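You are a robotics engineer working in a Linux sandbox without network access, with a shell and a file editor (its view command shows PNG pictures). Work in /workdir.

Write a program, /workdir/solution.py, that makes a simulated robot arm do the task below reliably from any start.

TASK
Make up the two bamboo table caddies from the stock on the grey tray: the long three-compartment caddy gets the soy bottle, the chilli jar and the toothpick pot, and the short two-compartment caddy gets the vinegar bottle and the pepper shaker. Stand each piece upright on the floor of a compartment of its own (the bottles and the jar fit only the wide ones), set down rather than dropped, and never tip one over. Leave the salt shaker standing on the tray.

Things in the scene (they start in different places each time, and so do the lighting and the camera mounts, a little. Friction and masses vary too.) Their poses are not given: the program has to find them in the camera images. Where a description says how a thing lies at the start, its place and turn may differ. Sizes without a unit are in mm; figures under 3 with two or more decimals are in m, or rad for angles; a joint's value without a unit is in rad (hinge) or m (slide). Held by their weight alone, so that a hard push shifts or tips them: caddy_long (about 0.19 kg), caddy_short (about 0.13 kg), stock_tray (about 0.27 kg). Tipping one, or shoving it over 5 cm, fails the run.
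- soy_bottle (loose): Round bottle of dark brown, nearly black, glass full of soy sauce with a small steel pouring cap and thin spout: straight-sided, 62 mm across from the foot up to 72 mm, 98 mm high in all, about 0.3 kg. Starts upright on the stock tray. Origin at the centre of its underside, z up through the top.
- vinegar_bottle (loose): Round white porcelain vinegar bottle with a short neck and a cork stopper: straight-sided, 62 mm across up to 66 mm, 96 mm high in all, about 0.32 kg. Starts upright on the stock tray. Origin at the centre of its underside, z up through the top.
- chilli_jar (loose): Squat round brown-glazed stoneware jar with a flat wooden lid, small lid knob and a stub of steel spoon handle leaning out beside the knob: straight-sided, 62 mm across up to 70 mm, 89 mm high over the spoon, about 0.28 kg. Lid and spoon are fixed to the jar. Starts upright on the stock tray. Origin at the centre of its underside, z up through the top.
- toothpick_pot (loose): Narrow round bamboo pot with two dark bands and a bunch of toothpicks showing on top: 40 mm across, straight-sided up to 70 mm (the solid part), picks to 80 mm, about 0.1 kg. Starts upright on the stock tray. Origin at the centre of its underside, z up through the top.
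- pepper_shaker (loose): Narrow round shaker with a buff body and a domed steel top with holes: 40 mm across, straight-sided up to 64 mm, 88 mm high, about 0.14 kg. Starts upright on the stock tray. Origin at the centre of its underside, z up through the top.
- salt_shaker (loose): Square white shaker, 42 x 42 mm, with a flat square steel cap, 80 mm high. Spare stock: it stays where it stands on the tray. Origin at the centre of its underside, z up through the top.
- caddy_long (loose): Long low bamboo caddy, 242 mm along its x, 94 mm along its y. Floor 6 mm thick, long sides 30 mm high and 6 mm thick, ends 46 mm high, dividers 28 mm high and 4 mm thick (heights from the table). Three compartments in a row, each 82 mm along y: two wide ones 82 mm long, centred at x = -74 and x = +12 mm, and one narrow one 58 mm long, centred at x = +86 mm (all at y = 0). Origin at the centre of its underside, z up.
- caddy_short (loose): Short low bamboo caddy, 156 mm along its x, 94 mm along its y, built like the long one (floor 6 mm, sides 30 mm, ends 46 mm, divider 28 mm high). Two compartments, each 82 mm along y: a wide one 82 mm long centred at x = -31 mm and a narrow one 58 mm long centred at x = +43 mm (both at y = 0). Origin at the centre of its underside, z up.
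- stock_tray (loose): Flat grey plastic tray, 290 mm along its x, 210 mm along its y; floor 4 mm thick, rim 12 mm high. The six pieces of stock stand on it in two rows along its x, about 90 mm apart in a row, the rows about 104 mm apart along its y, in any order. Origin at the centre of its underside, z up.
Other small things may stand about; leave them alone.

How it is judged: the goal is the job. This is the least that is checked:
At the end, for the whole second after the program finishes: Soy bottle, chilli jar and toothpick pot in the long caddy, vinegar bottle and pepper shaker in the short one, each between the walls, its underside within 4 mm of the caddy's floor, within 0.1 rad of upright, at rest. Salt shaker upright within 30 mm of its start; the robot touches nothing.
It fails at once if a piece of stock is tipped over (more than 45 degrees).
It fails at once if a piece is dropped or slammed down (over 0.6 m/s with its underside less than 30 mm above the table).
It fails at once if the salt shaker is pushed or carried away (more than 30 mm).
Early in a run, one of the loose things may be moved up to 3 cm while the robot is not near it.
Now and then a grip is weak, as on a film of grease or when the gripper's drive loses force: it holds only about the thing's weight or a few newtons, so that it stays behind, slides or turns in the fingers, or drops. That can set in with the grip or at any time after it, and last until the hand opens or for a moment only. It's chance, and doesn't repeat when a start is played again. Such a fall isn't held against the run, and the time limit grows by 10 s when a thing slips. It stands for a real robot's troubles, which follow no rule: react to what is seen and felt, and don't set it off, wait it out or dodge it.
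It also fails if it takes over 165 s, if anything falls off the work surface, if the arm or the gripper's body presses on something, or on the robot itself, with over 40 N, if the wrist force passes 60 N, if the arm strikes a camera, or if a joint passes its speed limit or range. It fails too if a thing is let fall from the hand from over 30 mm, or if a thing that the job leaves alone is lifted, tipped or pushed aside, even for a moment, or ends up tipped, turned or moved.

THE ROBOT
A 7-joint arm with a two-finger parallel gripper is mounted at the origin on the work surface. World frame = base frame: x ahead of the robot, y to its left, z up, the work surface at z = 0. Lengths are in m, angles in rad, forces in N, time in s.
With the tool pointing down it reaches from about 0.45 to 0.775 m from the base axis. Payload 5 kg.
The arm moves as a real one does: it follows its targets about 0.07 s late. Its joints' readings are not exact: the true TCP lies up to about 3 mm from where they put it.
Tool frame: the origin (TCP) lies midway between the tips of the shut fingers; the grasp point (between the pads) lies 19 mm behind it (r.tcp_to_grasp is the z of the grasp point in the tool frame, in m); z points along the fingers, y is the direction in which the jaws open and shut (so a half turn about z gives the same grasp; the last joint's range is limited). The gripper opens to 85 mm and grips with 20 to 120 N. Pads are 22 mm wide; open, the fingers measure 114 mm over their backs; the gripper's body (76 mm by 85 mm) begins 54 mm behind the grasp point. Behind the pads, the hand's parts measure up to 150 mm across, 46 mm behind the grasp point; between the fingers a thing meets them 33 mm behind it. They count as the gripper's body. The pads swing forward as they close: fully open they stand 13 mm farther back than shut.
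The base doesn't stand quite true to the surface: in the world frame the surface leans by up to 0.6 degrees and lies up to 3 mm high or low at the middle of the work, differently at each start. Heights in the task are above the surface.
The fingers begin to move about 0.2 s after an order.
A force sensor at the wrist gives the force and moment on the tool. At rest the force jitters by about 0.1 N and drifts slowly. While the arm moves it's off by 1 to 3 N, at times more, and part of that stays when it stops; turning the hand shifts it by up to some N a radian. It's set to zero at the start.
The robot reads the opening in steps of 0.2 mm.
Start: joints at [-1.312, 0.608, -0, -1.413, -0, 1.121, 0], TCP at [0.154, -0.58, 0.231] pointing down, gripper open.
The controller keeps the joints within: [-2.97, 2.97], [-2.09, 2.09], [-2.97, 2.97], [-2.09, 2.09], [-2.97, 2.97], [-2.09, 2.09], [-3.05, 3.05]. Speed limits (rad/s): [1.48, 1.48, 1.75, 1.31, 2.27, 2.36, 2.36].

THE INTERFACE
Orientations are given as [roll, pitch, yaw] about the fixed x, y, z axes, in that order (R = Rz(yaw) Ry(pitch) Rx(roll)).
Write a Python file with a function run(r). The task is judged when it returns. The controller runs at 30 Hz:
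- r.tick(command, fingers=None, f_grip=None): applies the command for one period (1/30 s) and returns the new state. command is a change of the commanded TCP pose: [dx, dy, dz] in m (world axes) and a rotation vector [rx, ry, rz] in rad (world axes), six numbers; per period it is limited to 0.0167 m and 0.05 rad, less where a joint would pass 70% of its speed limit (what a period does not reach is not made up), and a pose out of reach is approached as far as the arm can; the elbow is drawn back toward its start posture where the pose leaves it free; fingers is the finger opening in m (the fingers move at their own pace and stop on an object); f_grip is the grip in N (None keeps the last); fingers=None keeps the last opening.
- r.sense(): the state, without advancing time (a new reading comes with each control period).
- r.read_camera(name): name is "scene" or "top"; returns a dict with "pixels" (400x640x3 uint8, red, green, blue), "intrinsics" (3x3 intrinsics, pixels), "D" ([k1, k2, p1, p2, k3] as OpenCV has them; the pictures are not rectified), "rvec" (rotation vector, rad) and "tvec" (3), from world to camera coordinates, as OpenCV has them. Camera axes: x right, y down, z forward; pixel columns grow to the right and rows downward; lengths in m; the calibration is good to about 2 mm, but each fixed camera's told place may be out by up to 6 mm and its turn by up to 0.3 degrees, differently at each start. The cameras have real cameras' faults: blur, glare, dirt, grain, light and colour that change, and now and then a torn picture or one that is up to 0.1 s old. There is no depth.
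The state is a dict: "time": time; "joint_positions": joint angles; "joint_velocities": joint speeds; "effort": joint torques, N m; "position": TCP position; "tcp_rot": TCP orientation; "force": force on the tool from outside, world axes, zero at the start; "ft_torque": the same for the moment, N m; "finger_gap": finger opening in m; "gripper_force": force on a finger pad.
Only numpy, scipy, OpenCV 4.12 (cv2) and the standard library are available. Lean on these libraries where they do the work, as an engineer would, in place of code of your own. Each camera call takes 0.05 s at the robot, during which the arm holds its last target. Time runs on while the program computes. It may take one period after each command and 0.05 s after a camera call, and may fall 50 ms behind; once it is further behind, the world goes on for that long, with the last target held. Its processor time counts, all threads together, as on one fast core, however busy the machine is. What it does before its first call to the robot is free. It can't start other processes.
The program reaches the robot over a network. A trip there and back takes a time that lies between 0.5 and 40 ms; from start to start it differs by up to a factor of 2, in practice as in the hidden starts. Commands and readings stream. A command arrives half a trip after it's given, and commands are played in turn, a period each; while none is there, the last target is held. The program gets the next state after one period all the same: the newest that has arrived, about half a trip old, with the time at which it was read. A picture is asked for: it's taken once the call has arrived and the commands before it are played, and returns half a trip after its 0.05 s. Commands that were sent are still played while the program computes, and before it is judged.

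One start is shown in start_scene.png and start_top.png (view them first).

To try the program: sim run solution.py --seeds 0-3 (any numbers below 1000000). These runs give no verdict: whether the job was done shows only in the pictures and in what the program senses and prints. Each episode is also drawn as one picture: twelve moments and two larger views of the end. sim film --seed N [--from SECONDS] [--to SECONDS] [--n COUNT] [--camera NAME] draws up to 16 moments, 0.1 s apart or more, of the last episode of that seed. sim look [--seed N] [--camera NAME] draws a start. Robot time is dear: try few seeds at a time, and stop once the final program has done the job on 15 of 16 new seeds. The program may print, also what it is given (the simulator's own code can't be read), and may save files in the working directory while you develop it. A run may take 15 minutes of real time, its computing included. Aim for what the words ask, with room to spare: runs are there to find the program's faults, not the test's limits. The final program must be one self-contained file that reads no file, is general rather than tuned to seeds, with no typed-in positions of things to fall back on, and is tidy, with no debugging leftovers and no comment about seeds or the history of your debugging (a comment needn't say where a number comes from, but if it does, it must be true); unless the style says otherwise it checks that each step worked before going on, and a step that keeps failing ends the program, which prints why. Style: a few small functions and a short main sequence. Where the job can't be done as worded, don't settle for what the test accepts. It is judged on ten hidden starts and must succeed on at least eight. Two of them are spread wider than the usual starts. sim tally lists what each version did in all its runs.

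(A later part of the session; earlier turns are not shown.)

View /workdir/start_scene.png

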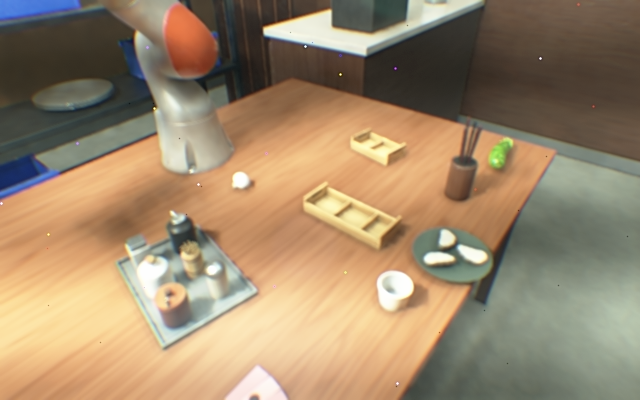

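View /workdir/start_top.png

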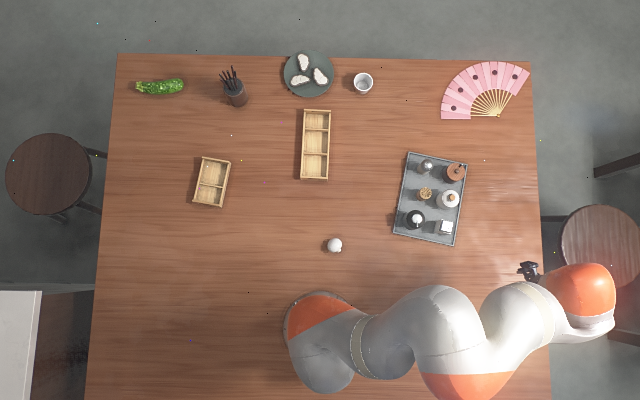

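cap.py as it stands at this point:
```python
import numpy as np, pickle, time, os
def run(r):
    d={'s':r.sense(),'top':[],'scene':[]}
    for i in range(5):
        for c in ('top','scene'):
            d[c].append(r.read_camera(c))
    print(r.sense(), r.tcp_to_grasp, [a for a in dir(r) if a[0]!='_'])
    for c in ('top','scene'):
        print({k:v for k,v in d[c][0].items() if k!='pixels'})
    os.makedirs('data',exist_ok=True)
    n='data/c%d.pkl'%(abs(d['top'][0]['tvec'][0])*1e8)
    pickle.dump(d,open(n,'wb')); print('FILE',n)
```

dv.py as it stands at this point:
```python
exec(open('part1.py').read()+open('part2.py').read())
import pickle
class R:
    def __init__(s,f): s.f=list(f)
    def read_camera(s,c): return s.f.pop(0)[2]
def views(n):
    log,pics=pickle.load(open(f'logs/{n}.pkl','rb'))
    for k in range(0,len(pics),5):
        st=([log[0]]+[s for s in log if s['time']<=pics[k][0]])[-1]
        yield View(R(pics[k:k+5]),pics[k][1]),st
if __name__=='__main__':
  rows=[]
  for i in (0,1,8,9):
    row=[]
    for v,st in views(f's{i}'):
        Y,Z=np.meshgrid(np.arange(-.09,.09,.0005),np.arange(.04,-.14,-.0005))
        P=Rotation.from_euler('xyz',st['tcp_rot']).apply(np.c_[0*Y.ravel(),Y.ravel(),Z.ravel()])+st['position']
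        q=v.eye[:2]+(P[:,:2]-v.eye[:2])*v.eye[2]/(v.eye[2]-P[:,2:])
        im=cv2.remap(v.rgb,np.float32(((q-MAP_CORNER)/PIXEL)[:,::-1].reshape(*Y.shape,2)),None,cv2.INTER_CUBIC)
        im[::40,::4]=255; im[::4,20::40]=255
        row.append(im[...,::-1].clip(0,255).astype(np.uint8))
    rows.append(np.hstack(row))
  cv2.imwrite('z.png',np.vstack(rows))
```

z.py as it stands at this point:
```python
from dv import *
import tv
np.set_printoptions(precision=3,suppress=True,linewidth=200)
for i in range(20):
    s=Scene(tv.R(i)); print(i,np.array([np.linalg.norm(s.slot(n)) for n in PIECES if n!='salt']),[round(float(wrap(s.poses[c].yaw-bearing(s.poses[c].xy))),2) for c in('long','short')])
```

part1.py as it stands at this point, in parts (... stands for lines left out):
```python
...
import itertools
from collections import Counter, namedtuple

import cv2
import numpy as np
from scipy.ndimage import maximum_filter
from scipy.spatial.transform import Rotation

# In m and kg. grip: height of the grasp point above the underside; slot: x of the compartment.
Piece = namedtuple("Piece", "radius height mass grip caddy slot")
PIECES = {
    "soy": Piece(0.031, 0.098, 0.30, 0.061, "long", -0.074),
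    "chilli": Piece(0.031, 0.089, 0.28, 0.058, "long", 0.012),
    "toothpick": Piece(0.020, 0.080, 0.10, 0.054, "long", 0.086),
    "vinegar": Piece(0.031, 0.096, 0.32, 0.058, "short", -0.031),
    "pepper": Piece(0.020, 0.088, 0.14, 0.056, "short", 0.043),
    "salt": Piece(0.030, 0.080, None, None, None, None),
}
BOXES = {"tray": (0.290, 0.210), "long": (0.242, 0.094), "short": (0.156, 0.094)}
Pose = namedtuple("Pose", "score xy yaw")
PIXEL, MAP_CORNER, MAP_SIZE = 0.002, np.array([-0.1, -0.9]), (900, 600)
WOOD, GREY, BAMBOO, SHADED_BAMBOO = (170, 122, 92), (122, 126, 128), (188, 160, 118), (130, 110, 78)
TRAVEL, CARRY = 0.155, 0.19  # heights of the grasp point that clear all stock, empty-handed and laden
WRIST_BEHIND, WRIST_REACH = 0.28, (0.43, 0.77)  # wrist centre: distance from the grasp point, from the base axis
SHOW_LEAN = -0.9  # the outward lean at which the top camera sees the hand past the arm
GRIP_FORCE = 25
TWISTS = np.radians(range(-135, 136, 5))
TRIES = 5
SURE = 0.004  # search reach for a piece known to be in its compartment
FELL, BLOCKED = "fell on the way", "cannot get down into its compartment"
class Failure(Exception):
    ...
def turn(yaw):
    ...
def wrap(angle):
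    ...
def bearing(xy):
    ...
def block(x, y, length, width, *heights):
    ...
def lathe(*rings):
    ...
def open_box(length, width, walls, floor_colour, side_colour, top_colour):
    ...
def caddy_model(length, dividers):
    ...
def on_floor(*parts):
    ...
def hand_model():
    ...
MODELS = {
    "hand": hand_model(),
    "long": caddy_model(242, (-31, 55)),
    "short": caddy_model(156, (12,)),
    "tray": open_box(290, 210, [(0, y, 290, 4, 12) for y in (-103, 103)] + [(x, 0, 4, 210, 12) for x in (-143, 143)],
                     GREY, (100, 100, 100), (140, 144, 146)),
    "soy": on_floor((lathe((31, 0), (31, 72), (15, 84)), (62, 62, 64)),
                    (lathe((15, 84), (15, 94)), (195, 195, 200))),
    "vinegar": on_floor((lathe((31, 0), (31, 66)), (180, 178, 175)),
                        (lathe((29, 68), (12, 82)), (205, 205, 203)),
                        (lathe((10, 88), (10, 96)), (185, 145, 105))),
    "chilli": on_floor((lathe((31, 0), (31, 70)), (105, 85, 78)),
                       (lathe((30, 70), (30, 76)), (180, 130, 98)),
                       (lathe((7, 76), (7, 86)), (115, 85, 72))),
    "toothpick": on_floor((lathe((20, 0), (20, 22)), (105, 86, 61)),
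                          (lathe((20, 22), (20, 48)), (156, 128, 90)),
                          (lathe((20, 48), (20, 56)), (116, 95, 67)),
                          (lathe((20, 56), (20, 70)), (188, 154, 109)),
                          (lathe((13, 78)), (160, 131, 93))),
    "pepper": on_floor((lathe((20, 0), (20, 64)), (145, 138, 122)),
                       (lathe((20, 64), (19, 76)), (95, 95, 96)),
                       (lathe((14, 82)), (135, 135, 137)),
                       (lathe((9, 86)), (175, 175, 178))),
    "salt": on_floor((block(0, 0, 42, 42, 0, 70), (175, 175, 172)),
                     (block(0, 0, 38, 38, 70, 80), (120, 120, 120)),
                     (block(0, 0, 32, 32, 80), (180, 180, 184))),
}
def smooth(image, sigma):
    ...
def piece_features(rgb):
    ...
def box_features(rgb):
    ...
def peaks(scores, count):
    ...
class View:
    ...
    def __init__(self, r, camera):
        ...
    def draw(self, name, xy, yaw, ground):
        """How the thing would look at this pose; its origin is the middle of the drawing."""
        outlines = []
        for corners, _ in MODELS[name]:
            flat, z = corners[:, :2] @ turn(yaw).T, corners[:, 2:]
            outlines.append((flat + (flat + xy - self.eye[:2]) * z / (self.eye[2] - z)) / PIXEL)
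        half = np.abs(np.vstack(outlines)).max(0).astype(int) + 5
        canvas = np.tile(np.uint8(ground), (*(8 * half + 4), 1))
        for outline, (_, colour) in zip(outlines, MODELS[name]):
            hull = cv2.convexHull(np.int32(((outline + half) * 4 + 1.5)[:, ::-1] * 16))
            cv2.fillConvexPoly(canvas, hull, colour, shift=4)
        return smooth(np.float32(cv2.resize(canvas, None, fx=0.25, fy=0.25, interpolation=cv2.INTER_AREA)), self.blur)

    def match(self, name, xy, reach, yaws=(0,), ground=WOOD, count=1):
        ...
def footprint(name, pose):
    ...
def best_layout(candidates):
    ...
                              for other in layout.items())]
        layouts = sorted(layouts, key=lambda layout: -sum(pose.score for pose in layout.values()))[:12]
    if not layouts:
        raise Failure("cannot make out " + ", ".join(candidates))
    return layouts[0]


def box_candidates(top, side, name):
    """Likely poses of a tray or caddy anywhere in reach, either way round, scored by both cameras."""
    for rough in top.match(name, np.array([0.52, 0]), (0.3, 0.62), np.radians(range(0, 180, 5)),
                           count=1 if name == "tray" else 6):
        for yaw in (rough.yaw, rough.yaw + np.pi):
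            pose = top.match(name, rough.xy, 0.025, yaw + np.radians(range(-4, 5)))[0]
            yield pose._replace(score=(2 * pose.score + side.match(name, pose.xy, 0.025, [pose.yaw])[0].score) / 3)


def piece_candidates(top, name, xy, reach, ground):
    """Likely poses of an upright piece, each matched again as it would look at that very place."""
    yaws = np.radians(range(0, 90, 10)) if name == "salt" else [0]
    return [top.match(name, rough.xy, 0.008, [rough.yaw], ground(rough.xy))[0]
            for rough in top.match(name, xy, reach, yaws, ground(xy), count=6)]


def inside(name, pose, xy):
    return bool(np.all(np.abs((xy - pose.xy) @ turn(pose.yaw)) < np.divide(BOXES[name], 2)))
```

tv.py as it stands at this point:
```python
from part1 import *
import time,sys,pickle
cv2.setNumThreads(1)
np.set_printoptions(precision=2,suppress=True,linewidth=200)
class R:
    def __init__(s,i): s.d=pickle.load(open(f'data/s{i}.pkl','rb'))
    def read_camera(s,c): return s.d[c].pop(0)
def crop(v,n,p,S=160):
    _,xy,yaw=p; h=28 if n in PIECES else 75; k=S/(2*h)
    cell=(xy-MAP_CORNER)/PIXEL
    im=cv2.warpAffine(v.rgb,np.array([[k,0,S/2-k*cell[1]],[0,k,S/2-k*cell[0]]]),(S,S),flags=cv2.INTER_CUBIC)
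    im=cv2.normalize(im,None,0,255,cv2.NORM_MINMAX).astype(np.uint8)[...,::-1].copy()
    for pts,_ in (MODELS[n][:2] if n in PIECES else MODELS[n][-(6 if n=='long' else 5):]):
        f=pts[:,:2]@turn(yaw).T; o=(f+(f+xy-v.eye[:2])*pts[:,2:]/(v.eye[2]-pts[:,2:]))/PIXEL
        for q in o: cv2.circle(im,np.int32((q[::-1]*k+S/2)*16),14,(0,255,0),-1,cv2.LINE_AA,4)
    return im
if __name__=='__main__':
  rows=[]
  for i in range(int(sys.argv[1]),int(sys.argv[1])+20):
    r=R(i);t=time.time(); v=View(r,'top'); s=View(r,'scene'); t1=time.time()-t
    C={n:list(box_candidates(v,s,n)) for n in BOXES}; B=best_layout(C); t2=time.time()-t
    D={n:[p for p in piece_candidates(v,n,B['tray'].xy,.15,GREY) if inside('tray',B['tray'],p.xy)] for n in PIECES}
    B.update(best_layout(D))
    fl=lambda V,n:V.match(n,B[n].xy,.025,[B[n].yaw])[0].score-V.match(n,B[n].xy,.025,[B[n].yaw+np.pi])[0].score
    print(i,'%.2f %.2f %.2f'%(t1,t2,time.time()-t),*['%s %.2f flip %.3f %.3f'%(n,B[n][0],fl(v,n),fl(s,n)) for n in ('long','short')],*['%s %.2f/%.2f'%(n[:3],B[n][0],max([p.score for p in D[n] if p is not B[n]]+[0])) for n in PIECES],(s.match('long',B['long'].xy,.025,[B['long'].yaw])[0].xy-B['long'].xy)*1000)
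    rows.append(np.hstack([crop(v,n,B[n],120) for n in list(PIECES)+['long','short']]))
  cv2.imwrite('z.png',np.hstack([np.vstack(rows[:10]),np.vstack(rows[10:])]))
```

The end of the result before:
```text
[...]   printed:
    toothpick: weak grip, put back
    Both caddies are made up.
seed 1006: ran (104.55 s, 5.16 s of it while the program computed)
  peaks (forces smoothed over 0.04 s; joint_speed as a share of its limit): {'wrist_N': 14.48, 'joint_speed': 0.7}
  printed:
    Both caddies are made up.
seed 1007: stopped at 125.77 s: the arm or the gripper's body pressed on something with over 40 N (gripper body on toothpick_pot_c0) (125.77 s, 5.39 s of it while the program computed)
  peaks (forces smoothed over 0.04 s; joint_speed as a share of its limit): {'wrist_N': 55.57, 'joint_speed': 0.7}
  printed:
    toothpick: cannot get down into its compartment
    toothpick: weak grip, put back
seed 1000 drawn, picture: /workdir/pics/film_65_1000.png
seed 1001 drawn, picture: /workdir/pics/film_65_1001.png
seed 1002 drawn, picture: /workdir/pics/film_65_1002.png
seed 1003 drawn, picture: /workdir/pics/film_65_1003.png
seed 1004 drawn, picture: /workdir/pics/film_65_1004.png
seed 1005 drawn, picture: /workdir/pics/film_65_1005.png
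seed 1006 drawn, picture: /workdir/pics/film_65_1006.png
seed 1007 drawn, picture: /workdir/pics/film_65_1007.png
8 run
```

```bash
cd /workdir; sim run cap.py --seeds 1000,1007 > out.txt; grep -E "^seed [0-9]+:|FILE" out.txt | paste - - | awk '{gsub(":","",$2); print "mv "$NF" data/s"$2".pkl"}' | sh
cat > z.py <<'E'
from dv import *
import tv
ims=[]
for i in (1000,1007):
    r=tv.R(i); v=View(r,'top'); s=View(r,'scene')
    for n in BOXES: print(i,n,[(round(float(p.score),2),p.xy.round(2).tolist()) for p in box_candidates(v,s,n)][:6])
    ims.append(np.hstack([v.rgb,s.rgb]))
cv2.imwrite('z.png',np.vstack(ims)[...,::-1].clip(0,255).astype(np.uint8))
E
python3 z.py
```

View /workdir/z.png

View /workdir/pics/film_65_1007.png

```text
1000 tray [(0.5, [0.6, 0.29]), (0.5, [0.6, 0.29])]
1000 long [(0.49, [0.5, 0.1]), (0.56, [0.5, 0.1]), (0.4, [0.46, 0.1]), (0.39, [0.46, 0.1]), (0.21, [0.36, 0.59]), (0.21, [0.36, 0.59])]
1000 short [(0.46, [0.55, 0.09]), (0.49, [0.55, 0.09]), (0.41, [0.5, 0.1]), (0.44, [0.48, 0.1]), (0.37, [0.42, 0.11]), (0.42, [0.45, 0.11])]
1007 tray [(0.51, [0.62, -0.17]), (0.51, [0.62, -0.17])]
1007 long [(0.25, [0.6, 0.03]), (0.25, [0.6, 0.03]), (0.22, [0.71, -0.14]), (0.22, [0.71, -0.14]), (0.2, [0.57, -0.12]), (0.2, [0.57, -0.12])]
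1007 short [(0.39, [0.63, 0.06]), (0.44, [0.63, 0.06]), (0.28, [0.71, -0.15]), (0.28, [0.71, -0.15]), (0.32, [0.54, 0.38]), (0.38, [0.54, 0.38])]
```

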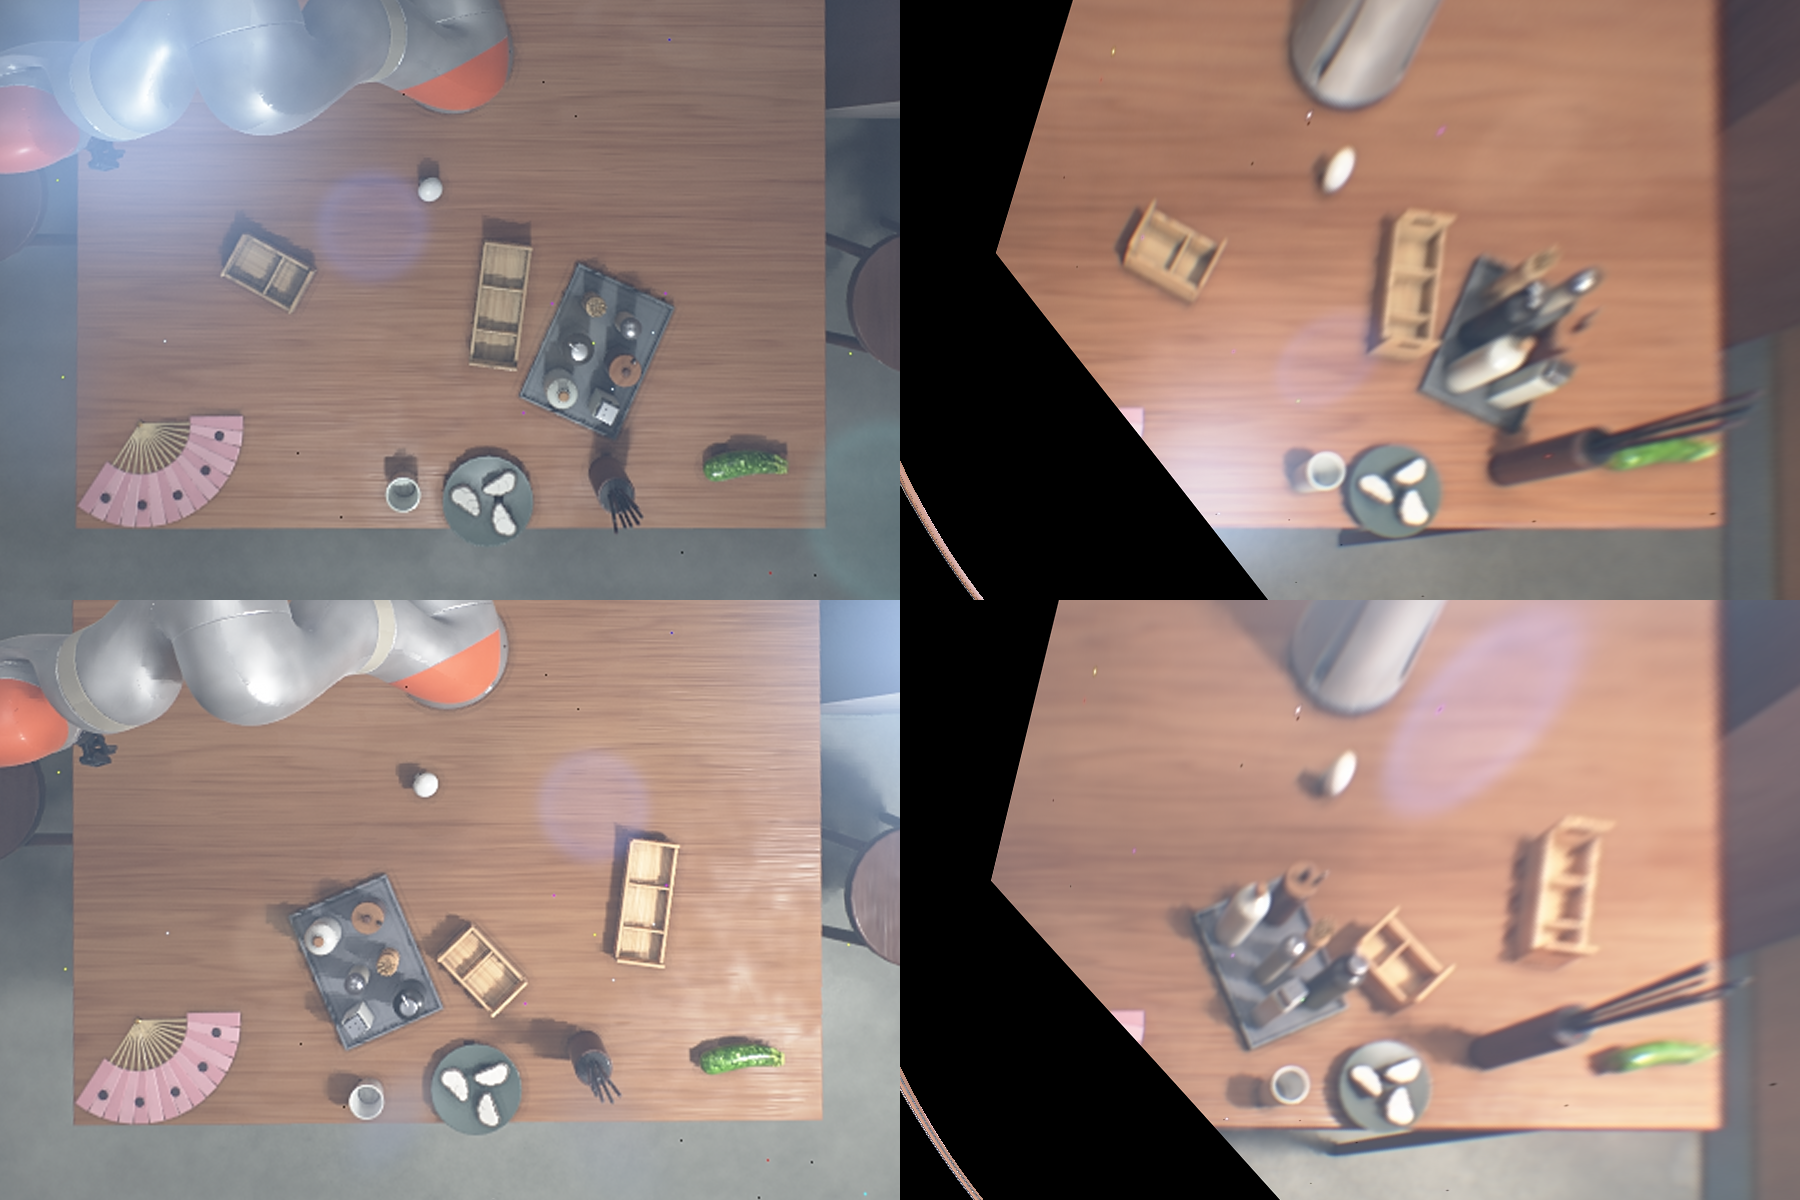

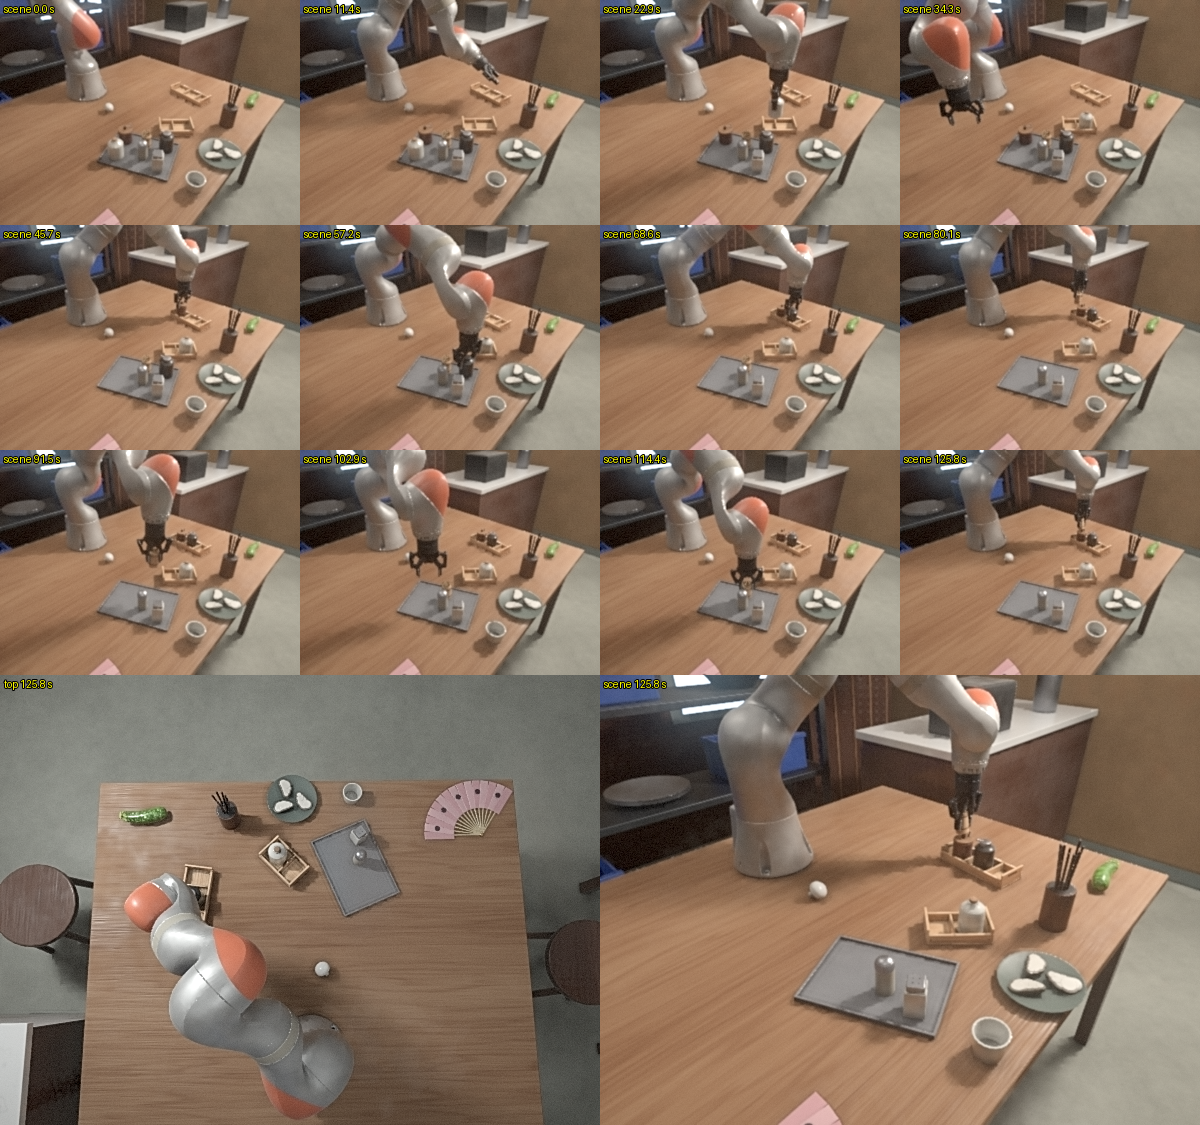

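```bash
cd /workdir; sim run cap.py --seeds 20-77 > out.txt; grep -E "^seed [0-9]+:|FILE" out.txt | paste - - | awk '{gsub(":","",$2); print "mv "$NF" data/s"$2".pkl"}' | sh
cp data/s1000.pkl data/s78.pkl; cp data/s1007.pkl data/s79.pkl
python3 - <<'E'
s=open('part1.py').read()
a=s.index("def box_candidates");b=s.index("def piece_candidates")
s=s[:a]+'''def box_candidates(top, side, name):
    """Likely poses of a tray or caddy anywhere in reach, either way round, scored by both cameras.

    A caddy is sought in strips of the table, since the look of its walls changes from place to place.
    """
    strips, half_width, count = ([0], 0.6, 1) if name == "tray" else (np.linspace(-0.5, 0.5, 6), 0.1, 2)
    for y in strips:
        for rough in top.match(name, np.array([0.52, y]), (0.3, half_width), np.radians(range(0, 180, 5)), count=count):
            for yaw in (rough.yaw, rough.yaw + np.pi):
                pose = top.match(name, rough.xy, 0.09, [yaw])[0]
                pose = top.match(name, pose.xy, 0.025, yaw + np.radians(np.linspace(-4.5, 4.5, 7)))[0]
                second_opinion = side.match(name, pose.xy, 0.025, [pose.yaw])[0]
                yield pose._replace(score=(2 * pose.score + second_opinion.score) / 3)


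'''+s[b:]
s=s.replace("canvas = np.tile(np.uint8(ground), (*(8 * half + 4), 1))","canvas = cv2.repeat(np.uint8([[ground]]), *(8 * half + 4))")
s=s.replace('"radius height mass','"radius mass')
for h in ("0.098, ","0.089, ","0.080, ","0.096, ","0.088, "): s=s.replace(", "+h,", ")
open('part1.py','w').write(s)
E
sed -n 15,26p part1.py
cat > sv.py <<'E'
from dv import *
import tv,time,sys
from multiprocessing import Pool
def one(i):
    r=tv.R(i);t=time.process_time(); v=View(r,'top'); s=View(r,'scene')
    C={n:list(box_candidates(v,s,n)) for n in BOXES}; B=best_layout(C)
    g=lambda xy: GREY if inside('tray',B['tray'],xy) else WOOD
    D={n:[p for p in piece_candidates(v,n,B['tray'].xy,.15,g) if inside('tray',B['tray'],p.xy)] for n in PIECES}
    P=best_layout(D); t=time.process_time()-t
    def margin(C,B,n):
        c=dict(C); c[n]=[p for p in C[n] if np.linalg.norm(p.xy-B[n].xy)>.012 or (n in BOXES and abs(wrap(p.yaw-B[n].yaw))>.3)]
        try: return sum(p.score for p in B.values())-sum(p.score for p in best_layout(c).values())
        except Failure: return 1
    txt='%d %.1fs tray %.2f '%(i,t,B['tray'].score)+' '.join('%s %.2f/%.2f'%(n[:3],L[n].score,margin(K,L,n)) for K,L,ns in((C,B,('long','short')),(D,P,PIECES)) for n in ns)
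    B.update(P)
    return txt,np.hstack([tv.crop(v,n,B[n],120) for n in ['toothpick','pepper','long','short']])
with Pool(4) as p: o=p.map(one,range(80))
for t,_ in o: print(t)
r=[x for _,x in o[20:]]
cv2.imwrite('z.png',np.hstack([np.vstack(r[k:k+15]) for k in range(0,60,15)]))
E
OMP_NUM_THREADS=1 python3 sv.py
```

View /workdir/z.png

```text
# In m and kg. grip: height of the grasp point above the underside; slot: x of the compartment.
Piece = namedtuple("Piece", "radius mass grip caddy slot")
PIECES = {
    "soy": Piece(0.031, 0.30, 0.061, "long", -0.074),
    "chilli": Piece(0.031, 0.28, 0.058, "long", 0.012),
    "toothpick": Piece(0.020, 0.10, 0.054, "long", 0.086),
    "vinegar": Piece(0.031, 0.32, 0.058, "short", -0.031),
    "pepper": Piece(0.020, 0.14, 0.056, "short", 0.043),
    "salt": Piece(0.030, None, None, None, None),
}
BOXES = {"tray": (0.290, 0.210), "long": (0.242, 0.094), "short": (0.156, 0.094)}
Pose = namedtuple("Pose", "score xy yaw")
0 5.5s tray 0.53 lon 0.51/0.02 sho 0.52/0.04 soy 0.65/0.46 chi 0.59/0.80 too 0.55/0.64 vin 0.63/0.49 pep 0.48/0.31 sal 0.40/0.39
1 5.6s tray 0.54 lon 0.52/0.06 sho 0.60/0.03 soy 0.52/0.34 chi 0.69/0.52 too 0.58/0.92 vin 0.65/0.46 pep 0.41/0.49 sal 0.36/0.24
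2 5.2s tray 0.51 lon 0.50/0.05 sho 0.58/0.04 soy 0.52/0.47 chi 0.66/0.98 too 0.61/1.00 vin 0.71/0.53 pep 0.47/0.26 sal 0.39/0.53
3 5.2s tray 0.51 lon 0.55/0.07 sho 0.55/0.04 soy 0.67/0.42 chi 0.68/0.76 too 0.51/0.59 vin 0.61/0.38 pep 0.53/0.28 sal 0.38/0.38
4 5.5s tray 0.51 lon 0.50/0.02 sho 0.47/0.04 soy 0.64/0.40 chi 0.71/0.93 too 0.59/1.00 vin 0.81/0.81 pep 0.45/0.23 sal 0.66/0.65
5 5.3s tray 0.51 lon 0.59/0.06 sho 0.49/0.04 soy 0.57/0.39 chi 0.72/0.64 too 0.54/0.75 vin 0.67/0.60 pep 0.43/0.45 sal 0.47/0.45
6 5.4s tray 0.52 lon 0.53/0.05 sho 0.46/0.04 soy 0.73/0.61 chi 0.71/0.69 too 0.54/1.37 vin 0.70/0.73 pep 0.36/0.49 sal 0.57/0.49
7 5.3s tray 0.56 lon 0.52/0.09 sho 0.50/0.06 soy 0.60/0.45 chi 0.59/0.68 too 0.62/0.42 vin 0.54/0.45 pep 0.54/0.61 sal 0.47/0.45
8 5.5s tray 0.55 lon 0.51/0.06 sho 0.54/0.05 soy 0.58/0.48 chi 0.56/0.74 too 0.63/0.74 vin 0.66/0.70 pep 0.39/0.21 sal 0.41/0.48
9 5.7s tray 0.40 lon 0.47/0.05 sho 0.47/0.03 soy 0.60/0.45 chi 0.53/0.62 too 0.50/0.62 vin 0.50/0.38 pep 0.43/0.25 sal 0.34/0.38
10 5.4s tray 0.54 lon 0.54/0.06 sho 0.50/0.02 soy 0.53/0.44 chi 0.68/0.82 too 0.59/0.78 vin 0.60/0.38 pep 0.51/0.21 sal 0.33/0.23
11 5.5s tray 0.52 lon 0.49/0.05 sho 0.57/0.04 soy 0.49/0.54 chi 0.62/0.52 too 0.61/0.48 vin 0.58/0.56 pep 0.39/0.18 sal 0.47/0.52
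12 5.4s tray 0.55 lon 0.61/0.09 sho 0.62/0.05 soy 0.71/0.53 chi 0.68/0.66 too 0.56/0.74 vin 0.62/0.64 pep 0.45/0.16 sal 0.48/0.29
13 5.2s tray 0.49 lon 0.54/0.07 sho 0.55/0.05 soy 0.65/0.46 chi 0.65/0.66 too 0.51/0.53 vin 0.64/0.47 pep 0.50/0.23 sal 0.44/0.25
14 5.5s tray 0.55 lon 0.38/0.06 sho 0.47/0.06 soy 0.65/0.49 chi 0.70/0.70 too 0.47/0.70 vin 0.73/0.73 pep 0.58/0.35 sal 0.56/0.70
15 5.5s tray 0.54 lon 0.60/0.07 sho 0.55/0.04 soy 0.74/0.53 chi 0.65/0.63 too 0.48/0.59 vin 0.56/0.36 pep 0.61/0.41 sal 0.44/0.40
16 5.3s tray 0.55 lon 0.71/0.08 sho 0.61/0.07 soy 0.65/0.44 chi 0.68/0.68 too 0.62/0.77 vin 0.65/0.74 pep 0.63/0.76 sal 0.61/0.68
17 5.2s tray 0.53 lon 0.50/0.06 sho 0.52/0.06 soy 0.61/0.37 chi 0.68/0.79 too 0.73/0.77 vin 0.67/0.60 pep 0.57/0.37 sal 0.58/0.60
18 5.4s tray 0.46 lon 0.53/0.05 sho 0.61/0.05 soy 0.48/0.41 chi 0.62/0.58 too 0.57/0.90 vin 0.74/0.70 pep 0.42/0.23 sal 0.44/0.41
19 5.5s tray 0.51 lon 0.57/0.08 sho 0.55/0.06 soy 0.67/0.49 chi 0.73/0.74 too 0.58/0.85 vin 0.69/0.67 pep 0.43/0.25 sal 0.57/0.57
20 5.5s tray 0.57 lon 0.58/0.07 sho 0.58/0.04 soy 0.47/0.40 chi 0.68/0.70 too 0.57/0.59 vin 0.76/0.67 pep 0.50/0.22 sal 0.59/0.56
21 5.4s tray 0.57 lon 0.51/0.09 sho 0.58/0.04 soy 0.64/0.40 chi 0.70/0.62 too 0.59/1.03 vin 0.65/0.54 pep 0.57/0.27 sal 0.47/0.54
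22 5.3s tray 0.50 lon 0.56/0.09 sho 0.54/0.05 soy 0.56/0.36 chi 0.67/0.82 too 0.65/0.84 vin 0.67/0.67 pep 0.54/0.38 sal 0.55/0.61
23 5.4s tray 0.54 lon 0.59/0.07 sho 0.57/0.04 soy 0.71/0.35 chi 0.72/0.89 too 0.45/1.00 vin 0.68/0.47 pep 0.54/0.45 sal 0.37/0.26
24 5.2s tray 0.55 lon 0.54/0.07 sho 0.59/0.05 soy 0.65/0.44 chi 0.71/0.80 too 0.62/1.00 vin 0.67/0.52 pep 0.42/0.57 sal 0.48/0.52
25 5.7s tray 0.49 lon 0.52/0.10 sho 0.51/0.05 soy 0.49/0.42 chi 0.69/0.73 too 0.60/1.40 vin 0.61/0.68 pep 0.63/0.35 sal 0.44/0.42
26 5.5s tray 0.48 lon 0.49/0.06 sho 0.55/0.03 soy 0.64/0.46 chi 0.75/0.78 too 0.66/1.60 vin 0.69/0.69 pep 0.47/0.61 sal 0.54/0.31
27 5.2s tray 0.52 lon 0.60/0.08 sho 0.57/0.03 soy 0.57/0.36 chi 0.71/0.76 too 0.55/1.00 vin 0.58/0.62 pep 0.57/0.26 sal 0.47/0.36
28 5.5s tray 0.55 lon 0.60/0.11 sho 0.61/0.04 soy 0.58/0.34 chi 0.67/0.89 too 0.58/0.91 vin 0.65/0.56 pep 0.40/0.34 sal 0.44/0.38
29 5.3s tray 0.55 lon 0.60/0.06 sho 0.58/0.03 soy 0.66/0.43 chi 0.74/0.90 too 0.56/1.00 vin 0.74/0.69 pep 0.43/0.11 sal 0.51/0.62
30 5.4s tray 0.55 lon 0.63/0.08 sho 0.61/0.05 soy 0.50/0.37 chi 0.65/0.62 too 0.46/0.60 vin 0.57/0.37 pep 0.56/0.27 sal 0.44/0.22
31 5.5s tray 0.49 lon 0.50/0.08 sho 0.47/0.04 soy 0.54/0.34 chi 0.61/0.56 too 0.60/1.30 vin 0.68/0.70 pep 0.49/0.56 sal 0.56/0.56
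32 5.2s tray 0.54 lon 0.46/0.04 sho 0.54/0.05 soy 0.51/0.50 chi 0.66/0.58 too 0.63/0.74 vin 0.74/0.66 pep 0.56/0.58 sal 0.49/0.50
33 5.4s tray 0.52 lon 0.57/0.06 sho 0.56/0.05 soy 0.52/0.46 chi 0.70/0.61 too 0.53/0.80 vin 0.69/0.56 pep 0.49/0.31 sal 0.43/0.56
34 5.2s tray 0.54 lon 0.55/0.07 sho 0.64/0.04 soy 0.66/0.45 chi 0.68/0.67 too 0.56/1.00 vin 0.55/0.38 pep 0.51/0.23 sal 0.44/0.38
35 5.6s tray 0.52 lon 0.47/0.04 sho 0.59/0.03 soy 0.59/0.41 chi 0.70/0.72 too 0.49/0.77 vin 0.63/0.46 pep 0.56/0.58 sal 0.47/0.26
36 5.5s tray 0.59 lon 0.57/0.09 sho 0.59/0.02 soy 0.61/0.42 chi 0.70/0.75 too 0.49/1.00 vin 0.59/0.37 pep 0.62/0.41 sal 0.49/0.21
37 5.3s tray 0.46 lon 0.48/0.06 sho 0.63/0.06 soy 0.55/0.40 chi 0.71/0.80 too 0.67/0.82 vin 0.67/0.79 pep 0.41/0.14 sal 0.33/0.40
38 5.3s tray 0.58 lon 0.58/0.07 sho 0.60/0.07 soy 0.54/0.31 chi 0.70/0.66 too 0.52/0.78 vin 0.52/0.32 pep 0.47/0.34 sal 0.35/0.12
39 5.2s tray 0.58 lon 0.53/0.08 sho 0.60/0.06 soy 0.70/0.48 chi 0.74/0.85 too 0.52/1.00 vin 0.67/0.67 pep 0.53/0.22 sal 0.48/0.53
40 5.4s tray 0.52 lon 0.61/0.09 sho 0.50/0.03 soy 0.61/0.38 chi 0.75/0.81 too 0.63/1.18 vin 0.70/0.70 pep 0.50/0.33 sal 0.55/0.28
41 5.5s tray 0.56 lon 0.60/0.06 sho 0.62/0.04 soy 0.58/0.37 chi 0.71/0.70 too 0.58/0.71 vin 0.59/0.38 pep 0.55/0.55 sal 0.39/0.37
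42 5.6s tray 0.56 lon 0.50/0.06 sho 0.59/0.05 soy 0.63/0.42 chi 0.68/0.85 too 0.61/1.36 vin 0.68/0.47 pep 0.60/0.39 sal 0.45/0.23
43 5.4s tray 0.56 lon 0.56/0.06 sho 0.51/0.06 soy 0.64/0.74 chi 0.72/0.88 too 0.64/1.00 vin 0.71/0.58 pep 0.64/0.45 sal 0.39/0.58
44 5.2s tray 0.54 lon 0.49/0.04 sho 0.49/0.05 soy 0.69/0.52 chi 0.72/0.65 too 0.58/1.00 vin 0.65/0.47 pep 0.51/0.47 sal 0.51/0.19
45 5.4s tray 0.51 lon 0.50/0.05 sho 0.56/0.05 soy 0.56/0.35 chi 0.69/0.58 too 0.60/0.58 vin 0.61/0.55 pep 0.41/0.18 sal 0.46/0.45
46 5.2s tray 0.51 lon 0.57/0.07 sho 0.45/0.04 soy 0.59/0.33 chi 0.74/0.81 too 0.65/1.00 vin 0.70/0.81 pep 0.56/0.56 sal 0.46/0.77
47 5.2s tray 0.56 lon 0.58/0.09 sho 0.59/0.05 soy 0.62/0.43 chi 0.68/0.81 too 0.55/0.71 vin 0.65/0.48 pep 0.51/0.12 sal 0.58/0.35
48 5.2s tray 0.54 lon 0.54/0.05 sho 0.58/0.04 soy 0.46/0.26 chi 0.67/0.51 too 0.67/0.81 vin 0.65/0.48 pep 0.39/0.24 sal 0.44/0.38
49 5.4s tray 0.56 lon 0.54/0.06 sho 0.52/0.03 soy 0.62/0.37 chi 0.75/0.97 too 0.66/1.00 vin 0.71/0.60 pep 0.54/0.30 sal 0.46/0.44
50 5.3s tray 0.53 lon 0.59/0.05 sho 0.64/0.05 soy 0.63/0.44 chi 0.61/0.62 too 0.65/0.63 vin 0.76/0.85 pep 0.46/0.50 sal 0.57/0.57
51 5.4s tray 0.53 lon 0.51/0.05 sho 0.56/0.05 soy 0.56/0.31 chi 0.74/0.58 too 0.64/0.63 vin 0.53/0.40 pep 0.44/0.43 sal 0.41/0.23
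52 5.2s tray 0.54 lon 0.59/0.07 sho 0.53/0.03 soy 0.60/0.40 chi 0.71/0.79 too 0.66/1.26 vin 0.73/0.84 pep 0.41/0.40 sal 0.59/0.52
53 5.3s tray 0.55 lon 0.58/0.05 sho 0.63/0.04 soy 0.61/0.30 chi 0.58/0.55 too 0.41/0.43 vin 0.45/0.22 pep 0.48/0.26 sal 0.37/0.26
54 5.3s tray 0.52 lon 0.56/0.05 sho 0.49/0.04 soy 0.61/0.44 chi 0.62/0.47 too 0.59/1.00 vin 0.66/0.47 pep 0.38/0.27 sal 0.45/0.13
55 5.5s tray 0.51 lon 0.56/0.07 sho 0.52/0.02 soy 0.66/0.46 chi 0.76/0.81 too 0.59/0.87 vin 0.69/0.47 pep 0.65/0.79 sal 0.58/0.69
56 5.5s tray 0.44 lon 0.47/0.04 sho 0.47/0.00 soy 0.58/0.38 chi 0.54/0.43 too 0.41/0.59 vin 0.53/0.35 pep 0.40/0.19 sal 0.34/0.17
57 5.5s tray 0.55 lon 0.57/0.04 sho 0.55/0.04 soy 0.75/0.55 chi 0.71/0.78 too 0.59/0.78 vin 0.57/0.67 pep 0.59/0.85 sal 0.68/0.46
58 5.3s tray 0.52 lon 0.61/0.06 sho 0.52/0.04 soy 0.67/0.73 chi 0.69/0.60 too 0.60/1.00 vin 0.75/0.79 pep 0.69/0.40 sal 0.52/0.60
59 5.4s tray 0.56 lon 0.58/0.05 sho 0.57/0.03 soy 0.66/0.47 chi 0.73/0.91 too 0.50/1.44 vin 0.62/0.36 pep 0.52/0.32 sal 0.36/0.36
60 5.5s tray 0.56 lon 0.52/0.05 sho 0.55/0.03 soy 0.66/0.56 chi 0.74/0.78 too 0.54/0.78 vin 0.68/0.55 pep 0.60/0.53 sal 0.44/0.19
61 5.4s tray 0.52 lon 0.44/0.07 sho 0.56/0.02 soy 0.61/0.42 chi 0.56/0.73 too 0.64/1.04 vin 0.69/0.49 pep 0.51/0.22 sal 0.47/0.23
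62 5.4s tray 0.55 lon 0.58/0.07 sho 0.55/0.03 soy 0.68/0.49 chi 0.72/0.71 too 0.59/0.70 vin 0.59/0.71 pep 0.54/0.60 sal 0.59/0.36
63 5.3s tray 0.53 lon 0.61/0.07 sho 0.59/0.06 soy 0.54/0.50 chi 0.67/0.79 too 0.57/1.29 vin 0.70/0.48 pep 0.47/0.23 sal 0.39/0.25
64 4.9s tray 0.54 lon 0.59/0.05 sho 0.54/0.06 soy 0.49/0.25 chi 0.69/0.47 too 0.55/0.71 vin 0.59/0.42 pep 0.44/0.15 sal 0.43/0.37
65 5.6s tray 0.52 lon 0.50/0.08 sho 0.49/0.03 soy 0.57/0.45 chi 0.66/0.76 too 0.58/0.73 vin 0.54/0.38 pep 0.52/0.22 sal 0.46/0.42
66 5.3s tray 0.56 lon 0.52/0.05 sho 0.55/0.02 soy 0.63/0.59 chi 0.75/0.71 too 0.70/1.13 vin 0.68/0.45 pep 0.64/0.58 sal 0.48/0.21
67 5.4s tray 0.51 lon 0.58/0.08 sho 0.58/0.04 soy 0.47/0.35 chi 0.68/0.86 too 0.54/0.80 vin 0.63/0.64 pep 0.52/0.49 sal 0.46/0.35
68 5.4s tray 0.47 lon 0.51/0.08 sho 0.51/0.05 soy 0.58/0.36 chi 0.69/0.89 too 0.51/1.54 vin 0.72/0.71 pep 0.59/0.55 sal 0.51/0.51
69 5.1s tray 0.48 lon 0.55/0.05 sho 0.50/0.06 soy 0.59/0.40 chi 0.57/1.00 too 0.57/1.00 vin 0.69/0.47 pep 0.59/0.46 sal 0.42/0.09
70 5.6s tray 0.58 lon 0.50/0.05 sho 0.61/0.03 soy 0.75/0.48 chi 0.69/0.79 too 0.62/0.79 vin 0.70/0.59 pep 0.56/0.46 sal 0.35/0.10
71 5.3s tray 0.52 lon 0.54/0.07 sho 0.50/0.05 soy 0.56/0.55 chi 0.62/0.59 too 0.66/0.74 vin 0.72/0.63 pep 0.46/0.51 sal 0.50/0.27
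72 5.4s tray 0.56 lon 0.34/-0.16 sho 0.31/0.01 soy 0.62/0.46 chi 0.79/0.91 too 0.67/1.35 vin 0.73/0.91 pep 0.41/0.17 sal 0.48/0.61
73 5.4s tray 0.56 lon 0.60/0.07 sho 0.55/0.03 soy 0.58/0.37 chi 0.67/0.64 too 0.48/0.56 vin 0.48/0.28 pep 0.47/0.20 sal 0.46/0.40
74 5.1s tray 0.50 lon 0.43/0.06 sho 0.52/0.04 soy 0.64/0.42 chi 0.72/0.65 too 0.53/0.41 vin 0.68/0.45 pep 0.45/0.42 sal 0.35/0.11
75 5.4s tray 0.54 lon 0.54/0.07 sho 0.48/0.04 soy 0.56/0.35 chi 0.81/0.89 too 0.60/0.93 vin 0.63/0.73 pep 0.56/0.30 sal 0.43/0.42
76 5.3s tray 0.52 lon 0.46/0.05 sho 0.39/0.02 soy 0.68/0.63 chi 0.71/0.65 too 0.57/0.65 vin 0.70/0.55 pep 0.55/0.61 sal 0.49/0.55
77 5.4s tray 0.51 lon 0.52/0.07 sho 0.60/0.04 soy 0.65/0.50 chi 0.71/0.92 too 0.68/1.32 vin 0.65/0.42 pep 0.44/0.55 sal 0.34/0.42
78 5.3s tray 0.50 lon 0.55/0.07 sho 0.37/0.04 soy 0.59/0.37 chi 0.60/0.55 too 0.55/0.69 vin 0.55/0.39 pep 0.47/0.33 sal 0.43/0.37
79 5.2s tray 0.51 lon 0.40/0.13 sho 0.44/0.05 soy 0.45/0.26 chi 0.66/0.56 too 0.66/0.73 vin 0.67/0.53 pep 0.41/0.16 sal 0.46/0.28
```

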